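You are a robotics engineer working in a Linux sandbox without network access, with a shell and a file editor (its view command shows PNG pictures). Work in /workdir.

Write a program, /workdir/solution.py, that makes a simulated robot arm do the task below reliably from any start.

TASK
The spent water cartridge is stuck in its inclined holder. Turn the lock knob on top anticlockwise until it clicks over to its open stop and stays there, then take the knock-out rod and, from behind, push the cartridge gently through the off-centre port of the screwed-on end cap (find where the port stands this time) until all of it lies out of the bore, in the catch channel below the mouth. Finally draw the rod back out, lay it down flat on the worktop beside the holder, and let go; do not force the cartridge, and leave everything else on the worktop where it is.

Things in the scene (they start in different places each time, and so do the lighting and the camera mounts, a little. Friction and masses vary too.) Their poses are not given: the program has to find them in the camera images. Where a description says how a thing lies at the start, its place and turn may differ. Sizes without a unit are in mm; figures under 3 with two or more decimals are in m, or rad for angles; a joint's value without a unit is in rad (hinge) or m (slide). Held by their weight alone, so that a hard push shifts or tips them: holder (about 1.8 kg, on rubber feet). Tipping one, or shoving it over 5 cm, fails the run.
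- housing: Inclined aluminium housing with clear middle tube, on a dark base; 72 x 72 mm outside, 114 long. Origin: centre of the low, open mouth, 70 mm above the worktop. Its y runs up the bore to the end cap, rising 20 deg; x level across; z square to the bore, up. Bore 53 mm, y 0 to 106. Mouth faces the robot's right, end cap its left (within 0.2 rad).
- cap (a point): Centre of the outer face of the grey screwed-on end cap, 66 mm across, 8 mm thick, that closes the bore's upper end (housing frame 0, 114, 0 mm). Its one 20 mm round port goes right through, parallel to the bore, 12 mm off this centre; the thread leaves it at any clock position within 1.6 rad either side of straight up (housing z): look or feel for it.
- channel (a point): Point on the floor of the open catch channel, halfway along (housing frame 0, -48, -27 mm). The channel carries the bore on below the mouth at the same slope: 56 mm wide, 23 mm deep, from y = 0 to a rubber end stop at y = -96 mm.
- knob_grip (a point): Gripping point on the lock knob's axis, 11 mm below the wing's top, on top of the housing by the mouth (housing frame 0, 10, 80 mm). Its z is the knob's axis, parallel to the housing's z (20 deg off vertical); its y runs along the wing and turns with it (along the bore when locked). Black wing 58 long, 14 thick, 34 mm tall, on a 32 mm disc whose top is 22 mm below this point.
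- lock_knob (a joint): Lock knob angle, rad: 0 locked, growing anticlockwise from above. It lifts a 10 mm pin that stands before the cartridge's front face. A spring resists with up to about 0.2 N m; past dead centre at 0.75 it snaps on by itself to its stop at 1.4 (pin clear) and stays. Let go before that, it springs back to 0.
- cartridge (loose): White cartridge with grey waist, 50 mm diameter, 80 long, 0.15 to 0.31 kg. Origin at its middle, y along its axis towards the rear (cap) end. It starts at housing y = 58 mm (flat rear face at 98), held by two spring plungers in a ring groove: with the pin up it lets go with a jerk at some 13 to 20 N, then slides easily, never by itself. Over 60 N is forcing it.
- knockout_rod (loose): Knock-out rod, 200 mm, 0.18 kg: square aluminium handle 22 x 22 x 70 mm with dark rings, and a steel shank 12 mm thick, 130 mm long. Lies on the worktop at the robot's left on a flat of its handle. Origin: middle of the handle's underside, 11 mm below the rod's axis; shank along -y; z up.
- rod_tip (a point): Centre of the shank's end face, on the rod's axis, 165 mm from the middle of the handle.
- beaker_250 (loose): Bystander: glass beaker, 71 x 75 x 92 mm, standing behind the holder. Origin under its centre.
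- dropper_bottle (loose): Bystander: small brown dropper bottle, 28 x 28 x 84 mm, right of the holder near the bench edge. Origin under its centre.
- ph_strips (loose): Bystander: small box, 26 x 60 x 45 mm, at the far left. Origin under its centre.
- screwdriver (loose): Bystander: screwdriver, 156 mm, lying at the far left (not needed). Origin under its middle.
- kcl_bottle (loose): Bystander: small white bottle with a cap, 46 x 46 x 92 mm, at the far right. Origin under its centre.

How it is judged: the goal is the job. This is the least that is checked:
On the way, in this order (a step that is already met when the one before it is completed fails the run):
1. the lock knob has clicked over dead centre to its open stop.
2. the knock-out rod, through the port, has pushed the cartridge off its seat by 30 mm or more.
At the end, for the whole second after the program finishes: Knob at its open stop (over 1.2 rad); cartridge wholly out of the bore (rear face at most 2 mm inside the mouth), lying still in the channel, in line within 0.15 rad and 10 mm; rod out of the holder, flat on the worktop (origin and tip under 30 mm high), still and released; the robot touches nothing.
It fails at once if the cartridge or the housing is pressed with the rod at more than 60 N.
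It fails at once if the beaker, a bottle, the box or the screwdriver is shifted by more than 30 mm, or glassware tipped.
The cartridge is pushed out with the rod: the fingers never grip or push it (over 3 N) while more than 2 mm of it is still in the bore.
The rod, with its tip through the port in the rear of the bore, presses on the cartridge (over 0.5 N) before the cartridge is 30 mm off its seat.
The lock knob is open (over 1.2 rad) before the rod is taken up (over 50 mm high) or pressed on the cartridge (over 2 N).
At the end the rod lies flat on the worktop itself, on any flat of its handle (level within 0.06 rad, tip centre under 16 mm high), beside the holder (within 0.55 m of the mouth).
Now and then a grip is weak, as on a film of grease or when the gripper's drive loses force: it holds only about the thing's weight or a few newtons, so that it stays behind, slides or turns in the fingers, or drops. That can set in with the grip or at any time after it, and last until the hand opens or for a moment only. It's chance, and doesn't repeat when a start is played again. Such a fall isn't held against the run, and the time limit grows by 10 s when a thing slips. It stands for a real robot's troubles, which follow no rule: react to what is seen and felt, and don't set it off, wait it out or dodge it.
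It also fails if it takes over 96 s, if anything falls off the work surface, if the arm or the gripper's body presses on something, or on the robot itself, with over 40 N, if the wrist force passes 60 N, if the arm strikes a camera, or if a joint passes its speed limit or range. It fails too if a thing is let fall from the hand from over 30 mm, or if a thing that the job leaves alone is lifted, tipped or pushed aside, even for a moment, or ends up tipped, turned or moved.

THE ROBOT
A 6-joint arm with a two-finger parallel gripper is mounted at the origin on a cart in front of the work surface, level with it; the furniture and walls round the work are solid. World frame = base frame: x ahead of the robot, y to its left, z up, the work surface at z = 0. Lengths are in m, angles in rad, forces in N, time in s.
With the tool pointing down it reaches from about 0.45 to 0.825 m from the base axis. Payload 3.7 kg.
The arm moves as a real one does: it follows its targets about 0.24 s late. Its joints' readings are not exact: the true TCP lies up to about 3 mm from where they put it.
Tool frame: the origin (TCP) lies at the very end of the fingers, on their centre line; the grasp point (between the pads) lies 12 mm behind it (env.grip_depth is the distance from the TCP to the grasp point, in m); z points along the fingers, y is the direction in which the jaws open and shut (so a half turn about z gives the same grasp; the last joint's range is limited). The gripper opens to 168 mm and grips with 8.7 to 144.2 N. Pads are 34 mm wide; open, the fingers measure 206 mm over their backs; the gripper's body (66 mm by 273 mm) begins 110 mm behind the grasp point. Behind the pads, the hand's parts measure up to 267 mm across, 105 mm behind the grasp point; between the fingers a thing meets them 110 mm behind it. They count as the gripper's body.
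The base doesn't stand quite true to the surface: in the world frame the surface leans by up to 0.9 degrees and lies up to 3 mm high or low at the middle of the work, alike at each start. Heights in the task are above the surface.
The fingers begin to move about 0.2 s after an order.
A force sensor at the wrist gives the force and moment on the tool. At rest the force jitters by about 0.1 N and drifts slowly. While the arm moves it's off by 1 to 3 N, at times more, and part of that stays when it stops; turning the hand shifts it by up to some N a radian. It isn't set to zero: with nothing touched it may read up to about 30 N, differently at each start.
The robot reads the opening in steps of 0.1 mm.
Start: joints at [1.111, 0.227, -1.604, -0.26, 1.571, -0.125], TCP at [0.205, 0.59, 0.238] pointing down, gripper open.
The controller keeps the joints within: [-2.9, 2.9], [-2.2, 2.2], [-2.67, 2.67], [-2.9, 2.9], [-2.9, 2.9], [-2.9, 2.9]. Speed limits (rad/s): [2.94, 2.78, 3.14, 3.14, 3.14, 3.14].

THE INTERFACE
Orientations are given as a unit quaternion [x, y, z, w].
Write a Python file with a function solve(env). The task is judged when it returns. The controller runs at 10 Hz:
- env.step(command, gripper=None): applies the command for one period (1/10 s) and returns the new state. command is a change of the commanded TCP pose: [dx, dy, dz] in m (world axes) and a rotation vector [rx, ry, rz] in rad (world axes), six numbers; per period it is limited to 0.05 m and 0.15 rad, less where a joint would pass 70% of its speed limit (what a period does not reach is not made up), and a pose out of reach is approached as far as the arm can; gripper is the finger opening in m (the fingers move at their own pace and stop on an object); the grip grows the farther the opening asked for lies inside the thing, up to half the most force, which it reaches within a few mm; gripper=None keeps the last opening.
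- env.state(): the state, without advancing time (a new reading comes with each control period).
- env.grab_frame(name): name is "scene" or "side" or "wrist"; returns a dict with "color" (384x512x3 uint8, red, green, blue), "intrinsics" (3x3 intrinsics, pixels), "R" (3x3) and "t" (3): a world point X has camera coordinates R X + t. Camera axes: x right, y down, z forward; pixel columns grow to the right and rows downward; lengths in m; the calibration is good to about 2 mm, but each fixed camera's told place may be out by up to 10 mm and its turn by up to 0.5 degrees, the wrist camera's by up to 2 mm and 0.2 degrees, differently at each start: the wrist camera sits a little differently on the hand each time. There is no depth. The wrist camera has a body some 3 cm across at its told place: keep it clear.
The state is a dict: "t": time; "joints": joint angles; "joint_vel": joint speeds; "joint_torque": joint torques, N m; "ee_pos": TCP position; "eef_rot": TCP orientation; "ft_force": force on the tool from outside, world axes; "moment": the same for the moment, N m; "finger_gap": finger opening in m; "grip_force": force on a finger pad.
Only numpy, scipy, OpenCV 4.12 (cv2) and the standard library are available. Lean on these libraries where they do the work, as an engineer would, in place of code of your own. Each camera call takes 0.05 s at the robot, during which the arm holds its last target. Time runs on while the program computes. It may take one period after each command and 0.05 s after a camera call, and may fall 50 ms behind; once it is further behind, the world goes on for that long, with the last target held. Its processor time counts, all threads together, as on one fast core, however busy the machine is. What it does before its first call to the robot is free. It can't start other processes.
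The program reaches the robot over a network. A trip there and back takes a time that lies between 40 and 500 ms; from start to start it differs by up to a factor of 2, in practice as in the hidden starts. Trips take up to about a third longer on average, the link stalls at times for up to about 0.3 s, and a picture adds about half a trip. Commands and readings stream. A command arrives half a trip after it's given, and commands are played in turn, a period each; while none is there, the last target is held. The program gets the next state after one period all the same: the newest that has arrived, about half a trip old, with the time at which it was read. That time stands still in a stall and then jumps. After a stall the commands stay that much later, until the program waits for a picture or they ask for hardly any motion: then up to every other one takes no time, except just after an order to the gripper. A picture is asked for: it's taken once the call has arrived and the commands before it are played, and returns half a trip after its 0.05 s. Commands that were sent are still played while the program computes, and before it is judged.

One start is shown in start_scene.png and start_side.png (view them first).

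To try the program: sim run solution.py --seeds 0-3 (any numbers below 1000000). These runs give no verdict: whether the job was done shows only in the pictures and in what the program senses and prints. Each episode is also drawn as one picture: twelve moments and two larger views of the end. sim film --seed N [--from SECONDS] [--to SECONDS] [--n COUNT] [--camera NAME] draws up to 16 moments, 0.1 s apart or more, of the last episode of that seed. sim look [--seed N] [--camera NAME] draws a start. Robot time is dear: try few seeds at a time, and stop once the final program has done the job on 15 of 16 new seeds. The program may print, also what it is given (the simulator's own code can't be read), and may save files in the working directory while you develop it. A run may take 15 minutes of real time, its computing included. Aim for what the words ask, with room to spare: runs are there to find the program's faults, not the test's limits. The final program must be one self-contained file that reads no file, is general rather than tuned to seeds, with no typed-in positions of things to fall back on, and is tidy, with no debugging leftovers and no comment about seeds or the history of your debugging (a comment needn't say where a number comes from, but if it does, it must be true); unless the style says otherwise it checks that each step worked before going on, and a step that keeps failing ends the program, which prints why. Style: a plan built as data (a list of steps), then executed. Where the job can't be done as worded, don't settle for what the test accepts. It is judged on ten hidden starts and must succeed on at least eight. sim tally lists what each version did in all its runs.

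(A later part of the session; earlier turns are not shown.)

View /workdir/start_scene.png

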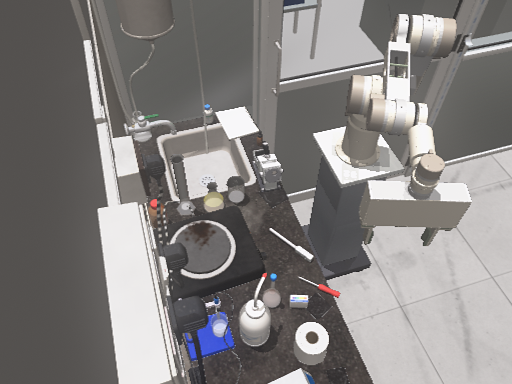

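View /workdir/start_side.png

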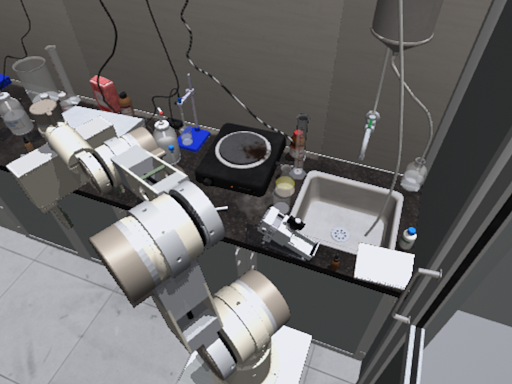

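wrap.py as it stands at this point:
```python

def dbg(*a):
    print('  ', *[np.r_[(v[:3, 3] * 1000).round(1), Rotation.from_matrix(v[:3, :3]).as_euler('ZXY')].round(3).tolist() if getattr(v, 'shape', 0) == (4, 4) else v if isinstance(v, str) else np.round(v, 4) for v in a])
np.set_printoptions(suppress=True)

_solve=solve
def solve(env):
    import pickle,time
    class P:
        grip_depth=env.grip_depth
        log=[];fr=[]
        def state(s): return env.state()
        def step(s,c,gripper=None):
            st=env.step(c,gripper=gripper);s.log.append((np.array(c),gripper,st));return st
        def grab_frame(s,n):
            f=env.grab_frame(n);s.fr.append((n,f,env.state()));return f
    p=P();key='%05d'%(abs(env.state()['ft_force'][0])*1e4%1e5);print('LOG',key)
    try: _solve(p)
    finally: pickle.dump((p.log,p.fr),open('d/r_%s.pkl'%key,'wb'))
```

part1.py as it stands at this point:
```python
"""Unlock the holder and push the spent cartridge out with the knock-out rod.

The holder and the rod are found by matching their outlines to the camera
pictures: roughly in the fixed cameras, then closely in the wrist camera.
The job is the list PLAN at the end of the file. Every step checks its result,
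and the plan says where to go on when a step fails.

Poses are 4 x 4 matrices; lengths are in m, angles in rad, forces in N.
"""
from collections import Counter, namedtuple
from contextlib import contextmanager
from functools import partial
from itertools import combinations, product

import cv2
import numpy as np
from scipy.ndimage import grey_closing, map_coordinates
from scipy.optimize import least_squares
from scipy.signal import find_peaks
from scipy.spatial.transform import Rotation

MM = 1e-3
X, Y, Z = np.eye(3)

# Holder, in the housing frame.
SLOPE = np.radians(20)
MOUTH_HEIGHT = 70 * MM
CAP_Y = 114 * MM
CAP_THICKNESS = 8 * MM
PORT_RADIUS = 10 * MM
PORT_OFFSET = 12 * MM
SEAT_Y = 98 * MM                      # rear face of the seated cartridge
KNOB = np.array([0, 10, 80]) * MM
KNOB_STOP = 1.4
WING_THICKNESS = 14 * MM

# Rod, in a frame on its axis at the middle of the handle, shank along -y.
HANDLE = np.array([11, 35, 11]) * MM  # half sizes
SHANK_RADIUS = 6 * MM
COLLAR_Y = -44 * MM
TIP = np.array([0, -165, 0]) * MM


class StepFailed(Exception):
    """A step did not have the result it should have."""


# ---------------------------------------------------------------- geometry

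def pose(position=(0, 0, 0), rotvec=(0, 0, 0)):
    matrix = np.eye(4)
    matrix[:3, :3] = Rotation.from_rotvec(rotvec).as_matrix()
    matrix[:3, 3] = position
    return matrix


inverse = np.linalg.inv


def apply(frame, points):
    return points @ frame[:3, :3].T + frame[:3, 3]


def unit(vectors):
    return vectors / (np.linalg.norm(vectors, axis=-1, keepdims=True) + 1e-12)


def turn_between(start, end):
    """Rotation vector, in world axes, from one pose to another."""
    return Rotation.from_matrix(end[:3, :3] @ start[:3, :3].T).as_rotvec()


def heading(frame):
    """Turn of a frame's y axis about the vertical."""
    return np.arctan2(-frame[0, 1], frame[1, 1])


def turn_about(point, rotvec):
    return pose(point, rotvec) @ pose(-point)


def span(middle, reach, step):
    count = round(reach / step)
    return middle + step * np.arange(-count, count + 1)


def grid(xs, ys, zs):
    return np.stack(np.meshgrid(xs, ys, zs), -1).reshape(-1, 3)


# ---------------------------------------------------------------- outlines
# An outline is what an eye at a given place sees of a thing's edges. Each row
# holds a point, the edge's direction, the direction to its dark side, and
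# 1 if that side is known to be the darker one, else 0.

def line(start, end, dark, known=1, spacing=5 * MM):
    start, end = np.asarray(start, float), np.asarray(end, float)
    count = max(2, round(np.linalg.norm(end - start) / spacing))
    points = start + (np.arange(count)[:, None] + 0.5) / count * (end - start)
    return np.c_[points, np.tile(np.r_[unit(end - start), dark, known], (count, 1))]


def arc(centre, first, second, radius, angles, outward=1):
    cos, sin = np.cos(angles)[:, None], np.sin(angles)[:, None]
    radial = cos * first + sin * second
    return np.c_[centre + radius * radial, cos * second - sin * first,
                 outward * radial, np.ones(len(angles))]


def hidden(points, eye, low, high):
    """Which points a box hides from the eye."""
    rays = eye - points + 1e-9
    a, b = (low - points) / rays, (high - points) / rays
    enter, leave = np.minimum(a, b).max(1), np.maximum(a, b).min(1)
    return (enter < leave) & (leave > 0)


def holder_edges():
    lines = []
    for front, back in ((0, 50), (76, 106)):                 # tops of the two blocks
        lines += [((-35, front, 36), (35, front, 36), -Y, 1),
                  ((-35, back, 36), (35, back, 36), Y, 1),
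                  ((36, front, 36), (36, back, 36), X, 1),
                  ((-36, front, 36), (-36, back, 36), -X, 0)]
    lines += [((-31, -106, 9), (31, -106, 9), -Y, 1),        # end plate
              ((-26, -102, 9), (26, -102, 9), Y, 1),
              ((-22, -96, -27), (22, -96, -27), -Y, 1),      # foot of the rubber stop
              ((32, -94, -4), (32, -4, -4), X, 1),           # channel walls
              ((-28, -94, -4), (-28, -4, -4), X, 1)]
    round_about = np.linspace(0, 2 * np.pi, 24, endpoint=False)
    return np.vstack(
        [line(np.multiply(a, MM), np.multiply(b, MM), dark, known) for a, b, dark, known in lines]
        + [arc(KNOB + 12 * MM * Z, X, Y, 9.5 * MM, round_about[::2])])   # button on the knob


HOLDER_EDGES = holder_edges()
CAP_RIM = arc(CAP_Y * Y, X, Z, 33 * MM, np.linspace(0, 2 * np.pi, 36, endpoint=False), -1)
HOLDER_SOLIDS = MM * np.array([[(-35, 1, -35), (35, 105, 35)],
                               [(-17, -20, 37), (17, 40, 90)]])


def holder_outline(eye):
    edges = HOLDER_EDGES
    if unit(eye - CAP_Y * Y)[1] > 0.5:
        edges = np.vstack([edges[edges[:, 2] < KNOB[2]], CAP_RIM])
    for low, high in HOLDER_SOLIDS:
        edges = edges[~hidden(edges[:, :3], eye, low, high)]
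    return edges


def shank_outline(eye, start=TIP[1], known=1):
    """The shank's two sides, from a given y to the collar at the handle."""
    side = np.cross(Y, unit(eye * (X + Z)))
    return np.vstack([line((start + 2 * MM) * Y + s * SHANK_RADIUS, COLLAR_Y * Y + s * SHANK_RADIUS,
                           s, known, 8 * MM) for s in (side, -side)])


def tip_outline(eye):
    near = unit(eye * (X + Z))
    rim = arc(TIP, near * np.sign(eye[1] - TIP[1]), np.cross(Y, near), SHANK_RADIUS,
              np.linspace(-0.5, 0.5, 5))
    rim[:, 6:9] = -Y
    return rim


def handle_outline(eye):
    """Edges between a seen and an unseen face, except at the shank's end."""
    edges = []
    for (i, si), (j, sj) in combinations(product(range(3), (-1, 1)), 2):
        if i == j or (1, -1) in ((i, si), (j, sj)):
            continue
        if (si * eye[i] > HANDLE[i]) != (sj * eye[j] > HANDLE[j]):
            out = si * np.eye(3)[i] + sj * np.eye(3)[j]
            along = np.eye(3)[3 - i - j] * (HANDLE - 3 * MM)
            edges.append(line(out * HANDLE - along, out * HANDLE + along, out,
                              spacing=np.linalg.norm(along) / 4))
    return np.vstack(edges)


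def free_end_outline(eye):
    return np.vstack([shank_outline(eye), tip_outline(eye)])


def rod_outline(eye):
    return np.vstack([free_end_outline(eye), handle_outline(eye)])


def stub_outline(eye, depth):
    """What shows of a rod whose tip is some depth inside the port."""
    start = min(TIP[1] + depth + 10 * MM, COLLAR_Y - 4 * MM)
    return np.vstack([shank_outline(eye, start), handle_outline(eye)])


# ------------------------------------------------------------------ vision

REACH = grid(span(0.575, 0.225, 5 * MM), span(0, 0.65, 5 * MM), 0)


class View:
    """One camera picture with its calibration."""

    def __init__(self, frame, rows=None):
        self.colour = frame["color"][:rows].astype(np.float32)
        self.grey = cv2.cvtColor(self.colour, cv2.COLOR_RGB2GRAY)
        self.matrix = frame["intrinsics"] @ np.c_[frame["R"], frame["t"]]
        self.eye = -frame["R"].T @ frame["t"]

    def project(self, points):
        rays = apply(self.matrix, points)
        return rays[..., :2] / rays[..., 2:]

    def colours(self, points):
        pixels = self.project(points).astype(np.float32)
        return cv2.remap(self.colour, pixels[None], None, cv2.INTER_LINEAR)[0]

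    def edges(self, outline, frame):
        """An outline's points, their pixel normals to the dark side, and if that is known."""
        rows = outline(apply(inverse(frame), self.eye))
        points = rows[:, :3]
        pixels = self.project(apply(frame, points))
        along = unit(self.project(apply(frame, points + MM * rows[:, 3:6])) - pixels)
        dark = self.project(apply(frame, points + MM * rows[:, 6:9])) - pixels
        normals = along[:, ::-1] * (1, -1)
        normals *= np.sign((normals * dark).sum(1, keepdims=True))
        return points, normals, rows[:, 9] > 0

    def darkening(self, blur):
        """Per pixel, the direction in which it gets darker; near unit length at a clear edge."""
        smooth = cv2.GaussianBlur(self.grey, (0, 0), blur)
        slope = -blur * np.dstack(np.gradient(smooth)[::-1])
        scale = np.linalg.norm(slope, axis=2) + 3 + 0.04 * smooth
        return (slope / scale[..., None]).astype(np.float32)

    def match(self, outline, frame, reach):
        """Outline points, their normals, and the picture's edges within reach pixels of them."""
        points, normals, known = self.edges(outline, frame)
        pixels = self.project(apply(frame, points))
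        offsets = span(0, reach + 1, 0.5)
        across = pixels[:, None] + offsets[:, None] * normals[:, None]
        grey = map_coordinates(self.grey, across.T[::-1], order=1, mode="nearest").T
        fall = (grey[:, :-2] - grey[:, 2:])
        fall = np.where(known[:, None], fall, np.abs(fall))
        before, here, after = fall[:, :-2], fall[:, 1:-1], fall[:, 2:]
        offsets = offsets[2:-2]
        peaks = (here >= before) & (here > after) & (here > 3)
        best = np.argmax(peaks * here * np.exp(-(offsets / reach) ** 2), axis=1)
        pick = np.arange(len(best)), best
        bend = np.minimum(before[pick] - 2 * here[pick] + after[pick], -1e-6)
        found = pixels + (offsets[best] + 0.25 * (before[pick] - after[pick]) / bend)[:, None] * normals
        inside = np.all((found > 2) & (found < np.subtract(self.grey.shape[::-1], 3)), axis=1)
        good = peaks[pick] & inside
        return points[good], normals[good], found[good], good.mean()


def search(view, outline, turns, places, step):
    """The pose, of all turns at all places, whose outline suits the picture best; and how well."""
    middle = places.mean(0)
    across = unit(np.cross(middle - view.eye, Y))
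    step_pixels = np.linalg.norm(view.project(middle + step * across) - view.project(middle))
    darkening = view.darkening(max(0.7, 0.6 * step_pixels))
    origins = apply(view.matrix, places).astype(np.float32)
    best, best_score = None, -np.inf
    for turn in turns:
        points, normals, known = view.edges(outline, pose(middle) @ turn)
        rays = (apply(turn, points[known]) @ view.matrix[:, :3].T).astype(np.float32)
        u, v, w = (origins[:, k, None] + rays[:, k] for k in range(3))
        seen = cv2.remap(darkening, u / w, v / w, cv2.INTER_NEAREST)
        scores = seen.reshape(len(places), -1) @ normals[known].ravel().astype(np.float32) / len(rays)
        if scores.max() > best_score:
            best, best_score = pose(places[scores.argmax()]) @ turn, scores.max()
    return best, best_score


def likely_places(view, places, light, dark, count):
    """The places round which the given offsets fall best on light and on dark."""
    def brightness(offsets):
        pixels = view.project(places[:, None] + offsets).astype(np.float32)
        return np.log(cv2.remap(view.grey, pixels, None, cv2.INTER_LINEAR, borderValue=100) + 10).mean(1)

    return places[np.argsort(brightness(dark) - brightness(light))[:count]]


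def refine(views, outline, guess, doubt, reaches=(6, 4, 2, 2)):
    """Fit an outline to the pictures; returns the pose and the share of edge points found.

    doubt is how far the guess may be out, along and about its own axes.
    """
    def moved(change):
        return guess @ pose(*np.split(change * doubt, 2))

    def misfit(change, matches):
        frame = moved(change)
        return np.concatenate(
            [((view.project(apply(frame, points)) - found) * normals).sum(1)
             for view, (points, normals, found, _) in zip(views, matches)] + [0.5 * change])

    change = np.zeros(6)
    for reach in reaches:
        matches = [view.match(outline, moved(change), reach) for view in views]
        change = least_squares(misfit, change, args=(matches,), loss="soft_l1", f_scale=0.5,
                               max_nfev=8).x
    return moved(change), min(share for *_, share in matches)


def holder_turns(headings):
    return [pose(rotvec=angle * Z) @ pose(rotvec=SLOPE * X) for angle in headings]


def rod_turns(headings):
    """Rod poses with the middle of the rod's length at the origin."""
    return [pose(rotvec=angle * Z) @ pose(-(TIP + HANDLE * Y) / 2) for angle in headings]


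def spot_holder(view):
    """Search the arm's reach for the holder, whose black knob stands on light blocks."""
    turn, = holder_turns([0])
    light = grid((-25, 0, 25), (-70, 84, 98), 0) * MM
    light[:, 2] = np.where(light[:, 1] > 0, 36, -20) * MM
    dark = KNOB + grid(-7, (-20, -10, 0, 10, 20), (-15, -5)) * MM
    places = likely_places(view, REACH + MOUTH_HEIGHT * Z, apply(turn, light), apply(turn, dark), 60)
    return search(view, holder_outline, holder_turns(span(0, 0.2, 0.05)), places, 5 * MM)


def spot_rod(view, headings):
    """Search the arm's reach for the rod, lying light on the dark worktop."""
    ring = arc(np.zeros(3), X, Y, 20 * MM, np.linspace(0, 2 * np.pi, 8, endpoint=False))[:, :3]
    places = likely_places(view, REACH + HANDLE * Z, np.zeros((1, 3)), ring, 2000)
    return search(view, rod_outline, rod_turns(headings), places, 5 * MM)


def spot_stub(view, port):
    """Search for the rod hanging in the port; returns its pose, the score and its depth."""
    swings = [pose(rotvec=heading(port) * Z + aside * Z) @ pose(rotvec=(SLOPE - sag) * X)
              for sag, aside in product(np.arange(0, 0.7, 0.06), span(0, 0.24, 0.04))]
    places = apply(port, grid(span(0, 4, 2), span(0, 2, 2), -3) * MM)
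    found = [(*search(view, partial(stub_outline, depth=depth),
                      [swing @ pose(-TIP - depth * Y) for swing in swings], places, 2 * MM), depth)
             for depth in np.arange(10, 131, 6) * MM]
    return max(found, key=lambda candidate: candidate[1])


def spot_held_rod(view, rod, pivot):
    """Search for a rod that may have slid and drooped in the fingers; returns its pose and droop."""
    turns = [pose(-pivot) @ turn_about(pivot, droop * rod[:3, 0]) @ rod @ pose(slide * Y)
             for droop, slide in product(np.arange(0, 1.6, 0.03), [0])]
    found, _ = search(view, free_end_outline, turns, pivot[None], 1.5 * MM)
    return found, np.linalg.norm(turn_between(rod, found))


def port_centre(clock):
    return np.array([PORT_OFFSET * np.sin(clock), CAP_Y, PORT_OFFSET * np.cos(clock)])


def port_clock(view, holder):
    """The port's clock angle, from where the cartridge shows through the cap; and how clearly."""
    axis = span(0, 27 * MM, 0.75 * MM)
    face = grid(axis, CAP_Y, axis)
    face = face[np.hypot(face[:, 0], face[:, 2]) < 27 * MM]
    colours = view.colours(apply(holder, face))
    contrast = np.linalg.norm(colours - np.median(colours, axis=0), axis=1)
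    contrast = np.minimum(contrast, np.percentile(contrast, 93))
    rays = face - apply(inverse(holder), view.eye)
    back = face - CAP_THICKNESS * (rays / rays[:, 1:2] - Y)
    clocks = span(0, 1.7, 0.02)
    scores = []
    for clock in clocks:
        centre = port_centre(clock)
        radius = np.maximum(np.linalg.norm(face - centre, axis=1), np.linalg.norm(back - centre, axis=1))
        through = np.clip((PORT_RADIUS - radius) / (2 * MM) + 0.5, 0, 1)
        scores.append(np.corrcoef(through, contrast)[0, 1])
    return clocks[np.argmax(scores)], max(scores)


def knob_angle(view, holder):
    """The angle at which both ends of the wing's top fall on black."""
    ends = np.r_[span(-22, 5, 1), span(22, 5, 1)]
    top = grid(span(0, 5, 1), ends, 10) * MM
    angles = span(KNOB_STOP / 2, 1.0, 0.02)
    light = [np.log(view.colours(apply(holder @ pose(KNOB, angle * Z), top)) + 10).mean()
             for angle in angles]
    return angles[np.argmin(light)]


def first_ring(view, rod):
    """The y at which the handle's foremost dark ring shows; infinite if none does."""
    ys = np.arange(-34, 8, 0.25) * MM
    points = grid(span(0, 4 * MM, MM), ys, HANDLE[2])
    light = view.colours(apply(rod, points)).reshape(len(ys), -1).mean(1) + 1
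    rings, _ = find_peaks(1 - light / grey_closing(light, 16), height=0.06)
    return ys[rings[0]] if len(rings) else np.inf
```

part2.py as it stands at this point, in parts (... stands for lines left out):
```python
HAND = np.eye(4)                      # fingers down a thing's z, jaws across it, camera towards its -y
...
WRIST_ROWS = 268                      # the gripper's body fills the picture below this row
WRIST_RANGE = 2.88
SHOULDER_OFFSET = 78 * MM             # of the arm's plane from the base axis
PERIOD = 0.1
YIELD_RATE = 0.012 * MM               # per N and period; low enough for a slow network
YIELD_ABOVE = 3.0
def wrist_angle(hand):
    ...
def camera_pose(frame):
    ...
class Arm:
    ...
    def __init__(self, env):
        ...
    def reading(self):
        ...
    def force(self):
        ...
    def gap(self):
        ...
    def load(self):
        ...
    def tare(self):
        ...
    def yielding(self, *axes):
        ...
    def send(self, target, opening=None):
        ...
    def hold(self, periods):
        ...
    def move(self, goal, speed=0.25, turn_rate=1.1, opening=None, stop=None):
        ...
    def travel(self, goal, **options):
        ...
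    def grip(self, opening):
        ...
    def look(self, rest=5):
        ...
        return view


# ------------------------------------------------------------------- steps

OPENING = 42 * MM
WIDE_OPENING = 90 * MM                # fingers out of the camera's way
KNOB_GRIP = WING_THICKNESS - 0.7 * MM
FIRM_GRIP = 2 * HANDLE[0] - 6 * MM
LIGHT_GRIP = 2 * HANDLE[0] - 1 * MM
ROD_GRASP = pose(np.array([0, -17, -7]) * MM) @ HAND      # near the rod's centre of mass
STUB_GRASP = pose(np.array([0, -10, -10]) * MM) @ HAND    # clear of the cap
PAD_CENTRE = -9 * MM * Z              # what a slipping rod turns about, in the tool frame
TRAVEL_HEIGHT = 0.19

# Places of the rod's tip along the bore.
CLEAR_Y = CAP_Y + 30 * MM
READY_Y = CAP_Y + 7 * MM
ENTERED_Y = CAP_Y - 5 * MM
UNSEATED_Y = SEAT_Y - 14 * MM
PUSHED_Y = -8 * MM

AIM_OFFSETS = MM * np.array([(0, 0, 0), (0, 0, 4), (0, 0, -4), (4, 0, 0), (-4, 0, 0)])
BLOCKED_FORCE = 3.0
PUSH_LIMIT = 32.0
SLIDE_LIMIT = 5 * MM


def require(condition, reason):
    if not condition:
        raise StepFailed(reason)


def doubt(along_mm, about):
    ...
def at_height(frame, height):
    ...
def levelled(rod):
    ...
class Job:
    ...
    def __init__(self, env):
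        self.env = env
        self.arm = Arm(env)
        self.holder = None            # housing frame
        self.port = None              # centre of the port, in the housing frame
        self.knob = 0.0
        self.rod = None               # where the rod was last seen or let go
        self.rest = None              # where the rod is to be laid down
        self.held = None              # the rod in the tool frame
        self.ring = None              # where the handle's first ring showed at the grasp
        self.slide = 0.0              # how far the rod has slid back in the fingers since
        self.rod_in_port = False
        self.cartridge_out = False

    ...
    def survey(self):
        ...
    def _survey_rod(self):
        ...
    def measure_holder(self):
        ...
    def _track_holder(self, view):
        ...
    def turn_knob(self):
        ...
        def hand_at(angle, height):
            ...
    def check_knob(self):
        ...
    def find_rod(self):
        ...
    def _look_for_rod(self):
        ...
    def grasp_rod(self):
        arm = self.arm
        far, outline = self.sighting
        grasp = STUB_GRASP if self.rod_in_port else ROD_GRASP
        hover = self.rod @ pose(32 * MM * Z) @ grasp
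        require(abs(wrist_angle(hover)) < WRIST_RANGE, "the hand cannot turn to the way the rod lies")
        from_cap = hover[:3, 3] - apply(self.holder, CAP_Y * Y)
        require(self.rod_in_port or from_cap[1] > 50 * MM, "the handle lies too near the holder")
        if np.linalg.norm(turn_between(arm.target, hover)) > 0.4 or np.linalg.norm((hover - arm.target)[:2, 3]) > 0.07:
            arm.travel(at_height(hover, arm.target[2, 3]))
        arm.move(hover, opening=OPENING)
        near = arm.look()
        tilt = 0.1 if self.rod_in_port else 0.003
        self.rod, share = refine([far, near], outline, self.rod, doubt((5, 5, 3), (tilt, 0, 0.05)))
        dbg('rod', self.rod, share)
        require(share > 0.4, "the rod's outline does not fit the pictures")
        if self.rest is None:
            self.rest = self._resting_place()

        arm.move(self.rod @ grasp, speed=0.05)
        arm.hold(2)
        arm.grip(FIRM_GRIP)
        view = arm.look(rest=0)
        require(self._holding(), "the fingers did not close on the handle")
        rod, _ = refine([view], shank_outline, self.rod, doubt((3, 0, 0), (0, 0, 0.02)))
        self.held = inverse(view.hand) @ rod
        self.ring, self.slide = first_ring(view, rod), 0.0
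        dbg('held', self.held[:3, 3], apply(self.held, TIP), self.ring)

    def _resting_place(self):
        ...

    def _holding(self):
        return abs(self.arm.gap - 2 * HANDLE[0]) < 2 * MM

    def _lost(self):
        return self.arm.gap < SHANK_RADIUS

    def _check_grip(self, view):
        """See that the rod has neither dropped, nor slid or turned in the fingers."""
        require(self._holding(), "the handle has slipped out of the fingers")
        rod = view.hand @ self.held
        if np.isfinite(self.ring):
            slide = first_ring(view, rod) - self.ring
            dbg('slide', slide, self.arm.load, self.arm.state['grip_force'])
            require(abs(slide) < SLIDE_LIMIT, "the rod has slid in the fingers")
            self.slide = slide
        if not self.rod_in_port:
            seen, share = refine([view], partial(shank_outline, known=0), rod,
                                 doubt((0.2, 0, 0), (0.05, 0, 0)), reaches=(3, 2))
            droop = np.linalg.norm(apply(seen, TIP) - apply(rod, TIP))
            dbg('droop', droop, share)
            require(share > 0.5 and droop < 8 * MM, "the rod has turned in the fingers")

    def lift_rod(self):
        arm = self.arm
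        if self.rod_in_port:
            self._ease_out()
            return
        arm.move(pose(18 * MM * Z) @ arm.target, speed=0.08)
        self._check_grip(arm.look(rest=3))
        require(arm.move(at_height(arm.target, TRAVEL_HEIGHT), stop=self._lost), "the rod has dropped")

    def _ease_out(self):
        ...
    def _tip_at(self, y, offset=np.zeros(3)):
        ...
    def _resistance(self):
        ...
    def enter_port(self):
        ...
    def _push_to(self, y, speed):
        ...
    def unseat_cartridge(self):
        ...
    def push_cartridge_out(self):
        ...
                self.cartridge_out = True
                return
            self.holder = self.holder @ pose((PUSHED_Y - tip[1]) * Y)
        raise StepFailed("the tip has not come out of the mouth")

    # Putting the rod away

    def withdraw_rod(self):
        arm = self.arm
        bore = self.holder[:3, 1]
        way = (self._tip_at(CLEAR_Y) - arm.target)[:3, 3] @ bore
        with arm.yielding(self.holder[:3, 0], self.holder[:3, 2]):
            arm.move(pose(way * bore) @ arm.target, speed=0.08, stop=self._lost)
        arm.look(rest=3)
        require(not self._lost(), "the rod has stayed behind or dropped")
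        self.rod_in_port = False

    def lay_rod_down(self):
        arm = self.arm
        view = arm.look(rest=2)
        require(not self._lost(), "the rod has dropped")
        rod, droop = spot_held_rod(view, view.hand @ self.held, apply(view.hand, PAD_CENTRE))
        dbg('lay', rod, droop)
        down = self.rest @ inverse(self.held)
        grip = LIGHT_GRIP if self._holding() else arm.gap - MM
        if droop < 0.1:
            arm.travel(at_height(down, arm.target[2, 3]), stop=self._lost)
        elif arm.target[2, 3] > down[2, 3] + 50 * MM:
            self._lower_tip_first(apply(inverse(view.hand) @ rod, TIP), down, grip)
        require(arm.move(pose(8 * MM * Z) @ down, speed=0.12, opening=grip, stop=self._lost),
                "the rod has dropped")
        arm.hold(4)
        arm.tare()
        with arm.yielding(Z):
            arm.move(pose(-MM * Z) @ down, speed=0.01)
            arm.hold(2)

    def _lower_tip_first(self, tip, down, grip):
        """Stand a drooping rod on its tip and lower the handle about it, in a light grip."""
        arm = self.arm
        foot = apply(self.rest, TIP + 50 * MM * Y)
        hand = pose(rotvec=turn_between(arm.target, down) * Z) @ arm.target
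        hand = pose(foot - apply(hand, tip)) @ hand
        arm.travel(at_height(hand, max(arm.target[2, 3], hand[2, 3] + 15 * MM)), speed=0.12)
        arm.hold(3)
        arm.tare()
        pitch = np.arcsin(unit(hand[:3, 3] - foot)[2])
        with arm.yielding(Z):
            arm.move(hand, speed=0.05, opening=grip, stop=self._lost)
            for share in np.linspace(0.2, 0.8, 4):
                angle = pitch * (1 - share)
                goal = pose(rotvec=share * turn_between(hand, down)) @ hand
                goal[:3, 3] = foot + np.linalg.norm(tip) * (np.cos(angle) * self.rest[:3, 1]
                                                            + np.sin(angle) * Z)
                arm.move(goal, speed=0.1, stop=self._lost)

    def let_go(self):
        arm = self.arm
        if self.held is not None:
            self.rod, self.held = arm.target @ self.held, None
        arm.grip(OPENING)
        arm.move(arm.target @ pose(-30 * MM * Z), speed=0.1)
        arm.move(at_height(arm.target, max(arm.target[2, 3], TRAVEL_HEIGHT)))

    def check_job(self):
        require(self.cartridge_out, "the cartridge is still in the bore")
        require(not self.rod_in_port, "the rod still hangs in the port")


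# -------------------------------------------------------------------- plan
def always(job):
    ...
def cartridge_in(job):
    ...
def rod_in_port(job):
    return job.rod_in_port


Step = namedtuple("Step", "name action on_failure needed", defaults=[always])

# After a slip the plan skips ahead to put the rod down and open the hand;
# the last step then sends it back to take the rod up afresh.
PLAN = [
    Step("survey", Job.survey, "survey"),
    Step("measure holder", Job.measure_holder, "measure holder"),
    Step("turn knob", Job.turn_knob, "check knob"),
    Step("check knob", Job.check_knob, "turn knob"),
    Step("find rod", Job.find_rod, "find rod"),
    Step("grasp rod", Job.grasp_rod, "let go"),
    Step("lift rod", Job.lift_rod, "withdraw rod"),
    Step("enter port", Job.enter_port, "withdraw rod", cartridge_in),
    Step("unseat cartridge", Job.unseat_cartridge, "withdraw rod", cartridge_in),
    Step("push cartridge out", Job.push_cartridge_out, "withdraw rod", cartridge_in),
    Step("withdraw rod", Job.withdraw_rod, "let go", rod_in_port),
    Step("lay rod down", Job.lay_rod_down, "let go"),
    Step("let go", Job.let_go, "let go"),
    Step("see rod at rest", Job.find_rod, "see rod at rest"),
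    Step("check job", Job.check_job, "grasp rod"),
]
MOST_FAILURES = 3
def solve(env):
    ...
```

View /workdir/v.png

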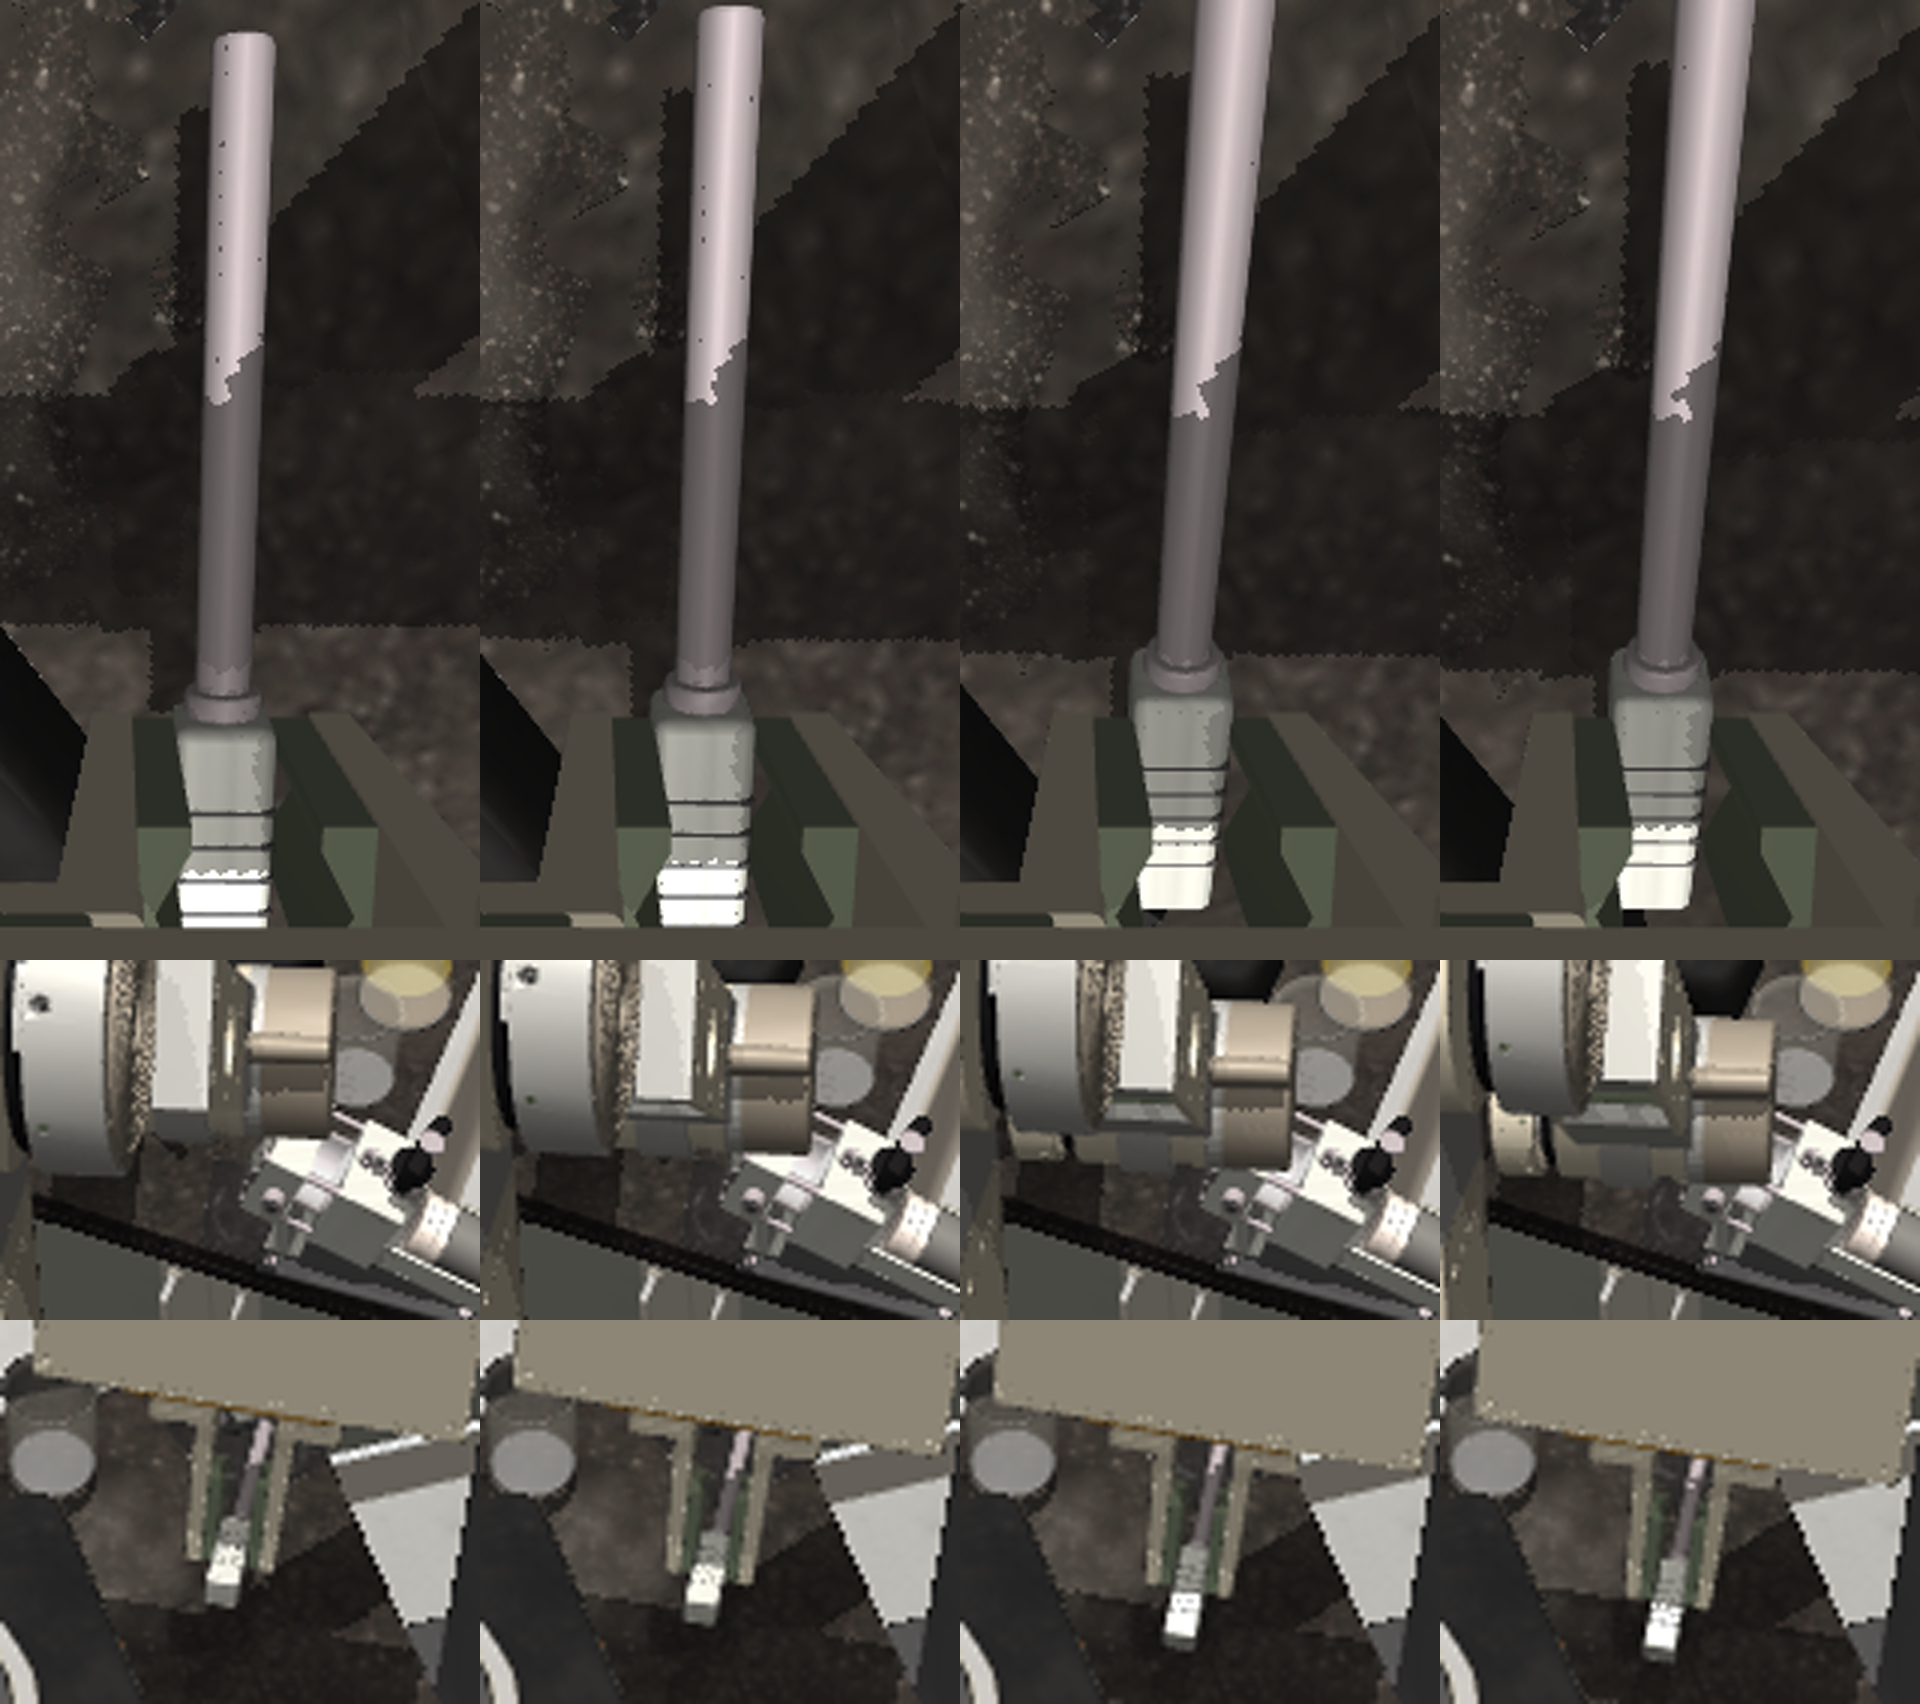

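```bash
cd /workdir; cat > t3.py <<'E'
exec(open('part1.py').read()+open('part2.py').read())
import pickle
np.set_printoptions(precision=3,suppress=True,linewidth=200)
H={'18592':(-.0142,-.0003),'04722':(-.0167,.0015),'57706':(-.0164,.0012),'43148':(-.0164,.001),'28560':(-.0162,.0017)}
for k,h in H.items():
    log,fr=pickle.load(open('d/r_%s.pkl'%k,'rb'));s=fr[0][2]
    mount=inverse(camera_pose(fr[0][1]))@pose(s['ee_pos'],Rotation.from_quat(s['eef_rot']).as_rotvec())
    for i,(n,f,s) in enumerate(fr[:16]):
        if n!='wrist' or s['finger_gap']>.024: continue
        v=View(f,268);rod=camera_pose(f)@mount@pose([*h,-.006])@inverse(HAND)
        ys=np.arange(-32,8,.25)*MM
        light=v.colours(apply(rod,grid(span(-3.5,7.5,.5)*MM,ys,HANDLE[2]))).reshape(len(ys),-1).mean(1)+1
        r=1-light/grey_closing(light,16);p,_=find_peaks(r,height=.006)
        print(k,i,' '.join('%.1f:%.3f'%(ys[j]*1000,r[j]) for j in p))
E
python3 t3.py
```

```text
18592 8 -14.8:0.192 -7.0:0.192 1.0:0.196
18592 9 -14.8:0.193 -7.0:0.197 1.0:0.195
18592 10 -14.8:0.189 -7.0:0.178 -0.5:0.015
18592 11 -14.8:0.189 -7.0:0.178 0.2:0.033
18592 12 -14.8:0.207 -7.0:0.194
18592 13 -14.8:0.215 -7.0:0.203
18592 14 -14.8:0.216 -7.0:0.205
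04722 8 -24.2:0.016 -15.5:0.076 -7.0:0.073 1.0:0.066
04722 9 -21.2:0.018 -15.0:0.086 -7.0:0.077 1.0:0.064
04722 10 -15.0:0.122 -7.0:0.121 1.0:0.089
04722 11 -15.0:0.105 -7.0:0.116 1.0:0.092
04722 12 -15.0:0.129 -7.0:0.110 1.0:0.083
04722 13 -28.8:0.011 -15.0:0.197 -7.0:0.197 1.0:0.146
04722 14 -15.0:0.112 -7.0:0.114 1.0:0.095
04722 15 -22.8:0.009 -22.0:0.009 -15.0:0.122 -7.0:0.119 1.0:0.103
57706 8 -15.5:0.227 -7.5:0.237 0.5:0.226
57706 9 -15.5:0.228 -7.5:0.237 0.5:0.232
57706 10 -15.2:0.084 -7.5:0.070 0.5:0.065
57706 11 -15.5:0.055 -7.5:0.070 0.5:0.063
57706 14 -15.5:0.228 -7.5:0.239 0.5:0.201
57706 15 -15.5:0.228 -7.5:0.238 0.5:0.207
43148 8 -15.5:0.198 -7.5:0.228 0.5:0.217
43148 9 -15.5:0.199 -7.5:0.229 0.5:0.222
43148 10 -16.0:0.101 -7.5:0.091 0.5:0.071
43148 11 -16.0:0.077 -7.5:0.086 0.5:0.069
43148 14 -16.0:0.196 -7.5:0.202 0.5:0.186
43148 15 -16.0:0.199 -7.5:0.206 0.5:0.189
28560 8 -14.5:0.218 -6.5:0.251 1.5:0.186
28560 9 -14.5:0.217 -6.5:0.250 1.5:0.188
28560 10 -16.8:0.247 -9.0:0.203 -1.8:0.033 6.5:0.027
28560 11 -16.8:0.211 -9.0:0.203 -1.8:0.031 6.5:0.027
28560 12 -16.8:0.215 -9.0:0.213 -1.8:0.025 6.5:0.029
28560 13 -16.8:0.247 -9.0:0.202 -1.0:0.135 6.5:0.077
28560 14 -16.8:0.214 -9.8:0.138 -1.8:0.025 6.5:0.029
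28560 15 -16.8:0.251 -9.0:0.169 -1.8:0.027 6.5:0.028
```

```bash
cd /workdir; python3 - <<'E'
s=open('part1.py').read()
a=s.index('def spot_held_rod');b=s.index('def port_centre');s=s[:a]+s[b:]
s=s[:s.index('def first_ring')]+'''def ring_shift(view, rod):
    """How far back of their places the handle's dark rings show; infinite if they are far off."""
    ys = np.arange(-32, 8, 0.25) * MM
    points = grid(span(-3.5, 7.5, 0.5) * MM, ys, HANDLE[2])    # in glare they show at the edge only
    light = view.colours(apply(rod, points)).reshape(len(ys), -1).mean(1) + 1
    dark_line = 1 - light / grey_closing(light, 16)
    shadow_edge = np.abs(np.log(np.roll(light, 8) / np.roll(light, -8)))
    shifts = span(0, RING_PITCH / 2, 0.25 * MM)
    shift = shifts[np.interp(shifts[:, None] + RING_YS, ys, dark_line).sum(1).argmax()]
    places = shift + np.r_[RING_YS[0] - RING_PITCH, RING_YS]
    ahead, *depths = np.interp(places, ys, dark_line)
    shown = (np.array(depths) > 0.02) | (np.interp(places[1:], ys, shadow_edge) > 0.15)
    return shift if shown[:2].all() and ahead < 0.6 * max(depths) else np.inf

'''
s=s.replace("from scipy.signal import find_peaks\n","").replace("COLLAR_Y = -44 * MM\n","COLLAR_Y = -44 * MM\nRING_PITCH = 8 * MM\nRING_YS = -15 * MM + RING_PITCH * np.arange(3)   # the rings that show between the fingers\n")
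open('part1.py','w').write(s)
s=open('part2.py').read()
def rep(a,b):
    global s
    assert a in s,a
    s=s.replace(a,b)
def between(a,b,new):
    global s
    s=s[:s.index(a)]+new+s[s.index(b):]
rep("WING_THICKNESS - 0.7 * MM","WING_THICKNESS - 0.3 * MM")
rep("LIGHT_GRIP = 2 * HANDLE[0] - 1 * MM\n","LIGHT_SQUEEZE = 0.1 * MM              # inside the opening that a firm grip leaves\n")
rep("[0, -17, -7]","[0, -16, -9]")
rep("SLIDE_LIMIT = 5 * MM\n","TOUCH_FORCE = 9.0\nSLIP_TOLERANCE = 1.6 * MM\n")
rep("self.ring, self.slide = first_ring(view, rod), 0.0","self.ring, self.slide = np.nan_to_num(ring_shift(view, rod), posinf=0), 0.0")
rep("where the handle's first ring showed at the grasp","the shift of the handle's rings at the grasp")
between("    def _check_grip","    def lift_rod",'''    def _slip(self, view, tolerance=SLIP_TOLERANCE):
        """In what way the rod has moved in the fingers, if it has."""
        if not self._holding():
            return "the handle has slipped out of the fingers"
        rod = view.hand @ self.held
        shift = ring_shift(view, rod) - self.ring
        dbg('slide', shift, self.arm.load, self.arm.state['grip_force'])
        if abs(shift) > tolerance:
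            return "the rod has slid in the fingers"
        self.slide = max(shift, 0)        # rings that seem further forward have mostly sunk
        if not self.rod_in_port:
            seen, share = refine([view], partial(shank_outline, known=0), rod,
                                 doubt((0.2, 0, 0), (0.05, 0, 0)), reaches=(3, 2))
            dbg('droop', np.linalg.norm(turn_between(rod, seen)), share)
            if share < 0.5 or np.linalg.norm(turn_between(rod, seen)) > 0.08:
                return "the rod has turned in the fingers"
        return None

    def _check_grip(self, view):
        """A small slide does no harm once the tip is in the port."""
        slip = self._slip(view, RING_PITCH / 2 if self.rod_in_port else SLIP_TOLERANCE)
        require(slip is None, slip)

''')
between("    def withdraw_rod","    def let_go",'''    def withdraw_rod(self):
        arm = self.arm
        across, bore, up = self.holder[:3, :3].T
        way = (self._tip_at(CLEAR_Y) - arm.target)[:3, 3] @ bore
        with arm.yielding(across, up):
            arm.move(pose(way * bore) @ arm.target, speed=0.08, stop=self._lost)
        if self._slip(arm.look(rest=3), RING_PITCH / 2) and not self._lost():
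            arm.move(pose(35 * MM * bore) @ arm.target, speed=0.08)    # its tip may have lagged
        require(not self._lost(), "the rod has stayed behind or dropped")
        self.rod_in_port = False

    def lay_rod_down(self):
        """Lower the rod until the worktop is felt.

        A rod that has slipped is felt down from higher up, in a grip light
        enough for the worktop to set it level.
        """
        arm = self.arm
        down = self.rest @ inverse(self.held)
        height = arm.target[2, 3] - down[2, 3]

        def lower_to(level, speed):
            goal = pose(min(level, height) * Z) @ down
            require(arm.travel(goal, speed=speed, stop=self._lost), "the rod has dropped")

        lower_to(height, 0.25)
        lower_to(35 * MM, 0.15)
        slipped = self._slip(arm.look(rest=4))
        require(not self._lost(), "the rod has dropped")
        arm.tare()
        if slipped:
            arm.send(arm.target, arm.gap - LIGHT_SQUEEZE)
        lower_to(24 * MM if slipped else 8 * MM, 0.05)
        with arm.yielding(Z):
            arm.move(pose(-MM * Z) @ down, speed=0.008, stop=lambda: arm.load[2] > TOUCH_FORCE)
            arm.hold(2)

''')
rep('''    def check_job(self):''','''    def check_channel(self):
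        self.arm.travel(self.holder @ pose(np.array([0, 10, 135]) * MM) @ HAND)
        self.arm.look()

    def check_job(self):''')
rep('''    Step("check job"''','''    Step("check channel", Job.check_channel, "find rod", lambda job: job.cartridge_out),
    Step("check job"''')
rep("self.arm.travel(self.holder @ pose(np.array([0, 10, 135]) * MM) @ HAND)","self.arm.travel(self.holder @ pose(np.array([0, 20, 140]) * MM) @ HAND)")
open('part2.py','w').write(s)
E
cat > t3.py <<'E'
exec(open('part1.py').read()+open('part2.py').read())
import pickle
H={'18592':(-.0142,-.0003),'04722':(-.0167,.0015),'57706':(-.0164,.0012),'43148':(-.0164,.001),'28560':(-.0162,.0017)}
for k,h in H.items():
  log,fr=pickle.load(open('d/r_%s.pkl'%k,'rb'));s=fr[0][2]
  mount=inverse(camera_pose(fr[0][1]))@pose(s['ee_pos'],Rotation.from_quat(s['eef_rot']).as_rotvec())
  for off in (0,-.008,.008,-.014):
    print(k,off,[round(float(ring_shift(View(f,268),camera_pose(f)@mount@pose([*h,-.006])@inverse(HAND)@pose(off*Y)))*1000,1) for n,f,s in fr if n=='wrist' and s['finger_gap']<.024])
E
python3 t3.py; cat part1.py part2.py probe.py wrap.py > dev.py; sim run dev.py --seeds 3,4,6 | grep -v '=='
```

```text
18592 0 [0.0, 0.0, 0.2, 0.2, 0.2, 0.2, 0.2]
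18592 -0.008 [inf, inf, inf, inf, inf, inf, inf]
18592 0.008 [inf, inf, inf, inf, inf, inf, inf]
18592 -0.014 [inf, inf, inf, inf, inf, inf, inf]
04722 0 [0.0, 0.0, 0.0, 0.0, 0.0, 0.0, 0.0, 0.0]
04722 -0.008 [inf, inf, inf, inf, inf, inf, inf, inf]
04722 0.008 [inf, inf, inf, inf, inf, inf, inf, inf]
04722 -0.014 [inf, inf, inf, inf, inf, inf, inf, inf]
57706 0 [-0.5, -0.5, -0.5, -0.5, -0.5, -0.5, -0.5, -0.5, -0.5, -0.5, -0.5]
57706 -0.008 [inf, inf, -0.5, -0.5, inf, inf, -0.5, -0.5, inf, inf, -0.5]
57706 0.008 [inf, inf, inf, -0.5, inf, inf, inf, inf, inf, inf, inf]
57706 -0.014 [inf, inf, inf, inf, inf, inf, inf, inf, inf, inf, inf]
43148 0 [-0.5, -0.5, -0.5, -0.5, -0.5, -0.5, -1.2, -1.2, -1.0, -1.0, -1.2, -1.2]
43148 -0.008 [inf, inf, inf, inf, inf, inf, inf, inf, inf, inf, inf, inf]
43148 0.008 [inf, inf, inf, inf, inf, inf, inf, inf, inf, inf, inf, inf]
43148 -0.014 [inf, inf, inf, inf, inf, inf, inf, inf, inf, inf, inf, inf]
28560 0 [0.5, 0.5, -1.8, -1.8, -1.8, -2.0, -2.0, -1.8]
28560 -0.008 [inf, inf, inf, inf, inf, inf, inf, inf]
28560 0.008 [inf, inf, inf, inf, inf, inf, -2.8, inf]
28560 -0.014 [inf, inf, inf, inf, inf, inf, inf, inf]
seed 3: ran (65.02 s, 0.76 s of it while the program computed)
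  peaks (forces smoothed over 0.04 s; joint_speed as a share of its limit): {'wrist_N': 15.01, 'joint_speed': 0.4}
  printed:
    LOG 57706
       side [445.0, 0.0, 70.0, 0.05, 0.349, 0.0] 0.4085
       scene [425.0, 450.0, 11.0, -0.0, 0.0, 0.0] 0.7636
       both [434.9, -0.5, 70.2, 0.027, 0.349, -0.009] 0.6078 0.918
       holder [434.4, -0.7, 70.2, 0.037, 0.349, -0.013] 0.9452
       port 0.54 0.8027
       holder [433.6, -0.7, 70.1, 0.026, 0.349, -0.009] 0.6842
       knob 1.42
       flat [417.4, 454.9, 11.0, 0.04, 0.0, 0.0] 0.7848
       rod [420.9, 455.1, 16.7, 0.013, 0.002, 0.0] 0.7612
       held [-0.0154  0.001  -0.0081] [ 0.1496  0.0013 -0.008 ] -0.0005
       slide 0.0 [ 0.3121  0.0322 -0.652 ] 72.0586
       droop 0.0088 1.0
       slide 0.0 [ 0.1148 -0.0842 -1.0634] 72.0594
       droop 0.0079 1.0
       slide 0.0 [0.2384 0.215  0.0642] 72.0586
    PROBE [8.1 1.  3.3 2.8] centre z 3.6 x 0.3 rest [-0.   0.5  0.2]
       slide 0.0 [0.2245 0.1958 0.1002] 72.0923
       slide 0.0 [0.4368 0.0916 0.4316] 72.0909
       tip [ 0.006  -0.0074  0.0077] [0.0062 0.114  0.0103] [433.9, -1.5, 73.1, 0.029, 0.349, -0.01]
       slide 0.0 [ 0.1906 -0.0294  0.3812] 72.0931
       slide 0.0 [-0.1628 -0.0966  0.7773] 72.0913
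       droop 0.0096 1.0
       flat [425.0, 440.0, 11.0, -0.0, 0.0, 0.0] 0.7855
    Done: knob open, cartridge pushed out, rod on the worktop.
seed 4: ran (64.98 s, 0.84 s of it while the program computed)
  peaks (forces smoothed over 0.04 s; joint_speed as a share of its limit): {'wrist_N': 42.69, 'joint_speed': 0.4}
  printed:
    LOG 43148
       side [430.0, -10.0, 70.0, 0.05, 0.349, 0.0] 0.3789
       scene [503.9, 354.9, 11.0, -0.06, 0.0, 0.0] 0.8042
       both [434.1, -13.5, 69.6, 0.057, 0.356, -0.012] 0.675 0.9672
       holder [433.5, -13.5, 69.6, 0.068, 0.356, -0.016] 0.9865
       port -0.7 0.9
       holder [434.2, -13.6, 69.6, 0.069, 0.356, -0.016] 0.7237
       knob 1.42
       flat [515.2, 364.8, 11.0, -0.08, 0.0, 0.0] 0.8101
       rod [513.2, 365.4, 14.2, -0.069, 0.003, -0.0] 0.7463
       held [-0.0154  0.0012 -0.008 ] [ 0.1496  0.0012 -0.0079] -0.0005
       slide 0.0 [-0.3667 -0.1595 -2.0285] 72.0873
       droop 0.0197 1.0
       slide -0.0002 [-0.4402 -0.036  -1.5138] 72.0878
       droop 0.0168 1.0
       slide -0.0002 [ 0.0555 -0.2305 -0.1278] 72.088
    PROBE [5.1 3.8 5.2 3.3] centre z 0.7 x 0.9 rest [0.1 0.6 0.3]
       slide -0.0002 [-0.0253 -0.0426  0.0522] 72.0976
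       slide 0.0 [ 0.3854 -0.0263 -0.0104] 72.0977
       tip [-0.0081 -0.0073  0.0084] [-0.0077  0.114   0.0092] [434.7, -13.7, 70.9, 0.073, 0.356, -0.018]
       slide -0.0002 [ 0.1776 -0.5231 -0.0587] 72.0986
       slide 0.0 [ 0.4336  0.1532 -0.6315] 72.0987
       droop 0.0221 1.0
       flat [515.2, 364.8, 11.0, -0.08, 0.0, 0.0] 0.8143
    Done: knob open, cartridge pushed out, rod on the worktop.
seed 6: ran (59.67 s, 0.87 s of it while the program computed)
  peaks (forces smoothed over 0.04 s; joint_speed as a share of its limit): {'wrist_N': 14.67, 'joint_speed': 0.44}
  printed:
    LOG 64550
       side [455.0, 55.0, 70.0, -0.05, 0.349, -0.0] 0.4325
       scene [495.5, 343.1, 11.0, -0.24, 0.0, 0.0] 0.7946
       both [439.7, 49.7, 70.6, -0.06, 0.352, -0.008] 0.6574 0.9512
       holder [439.1, 49.7, 70.6, -0.05, 0.352, -0.012] 0.9726
       port -0.06 0.9366
       holder [438.4, 50.2, 70.7, -0.062, 0.352, -0.008] 0.6579
       knob 1.42
       flat [485.5, 348.1, 11.0, -0.24, 0.0, 0.0] 0.8083
       rod [488.4, 350.0, 16.7, -0.252, 0.002, 0.0] 0.7463
       held [-0.0152  0.0015 -0.0079] [ 0.1498  0.0018 -0.0078] -0.0008
       slide 0.0 [-0.5358  0.1675 -1.4605] 72.0585
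       droop 0.0164 1.0
       slide 0.0 [ 0.1968  0.5129 -1.8222] 72.0582
       droop 0.0221 1.0
       slide 0.0 [ 0.1695 -0.1632  0.6578] 72.0603
    PROBE [8.3 0.2 0.  0.7] centre z 4.0 x -0.4 rest [0.1 0.6 0.3]
       slide 0.0 [-0.1706 -0.0749 -0.2553] 72.0904
       slide 0.0 [-0.1691 -0.0952  0.1299] 72.0915
       tip [-0.001  -0.0067  0.0077] [-0.0007  0.114   0.012 ] [438.6, 48.1, 75.1, -0.061, 0.352, -0.008]
       slide 0.0 [-0.3276  0.0675 -0.1608] 72.0908
       slide 0.0 [-0.571  -0.5169  0.8404] 72.0902
       droop 0.0187 1.0
       flat [490.5, 353.1, 11.0, -0.24, 0.0, 0.0] 0.8363
    Done: knob open, cartridge pushed out, rod on the worktop.
seed 3 drawn, picture: /workdir/pics/film_10_3.png
seed 4 drawn, picture: /workdir/pics/film_10_4.png
seed 6 drawn, picture: /workdir/pics/film_10_6.png
3 run
```

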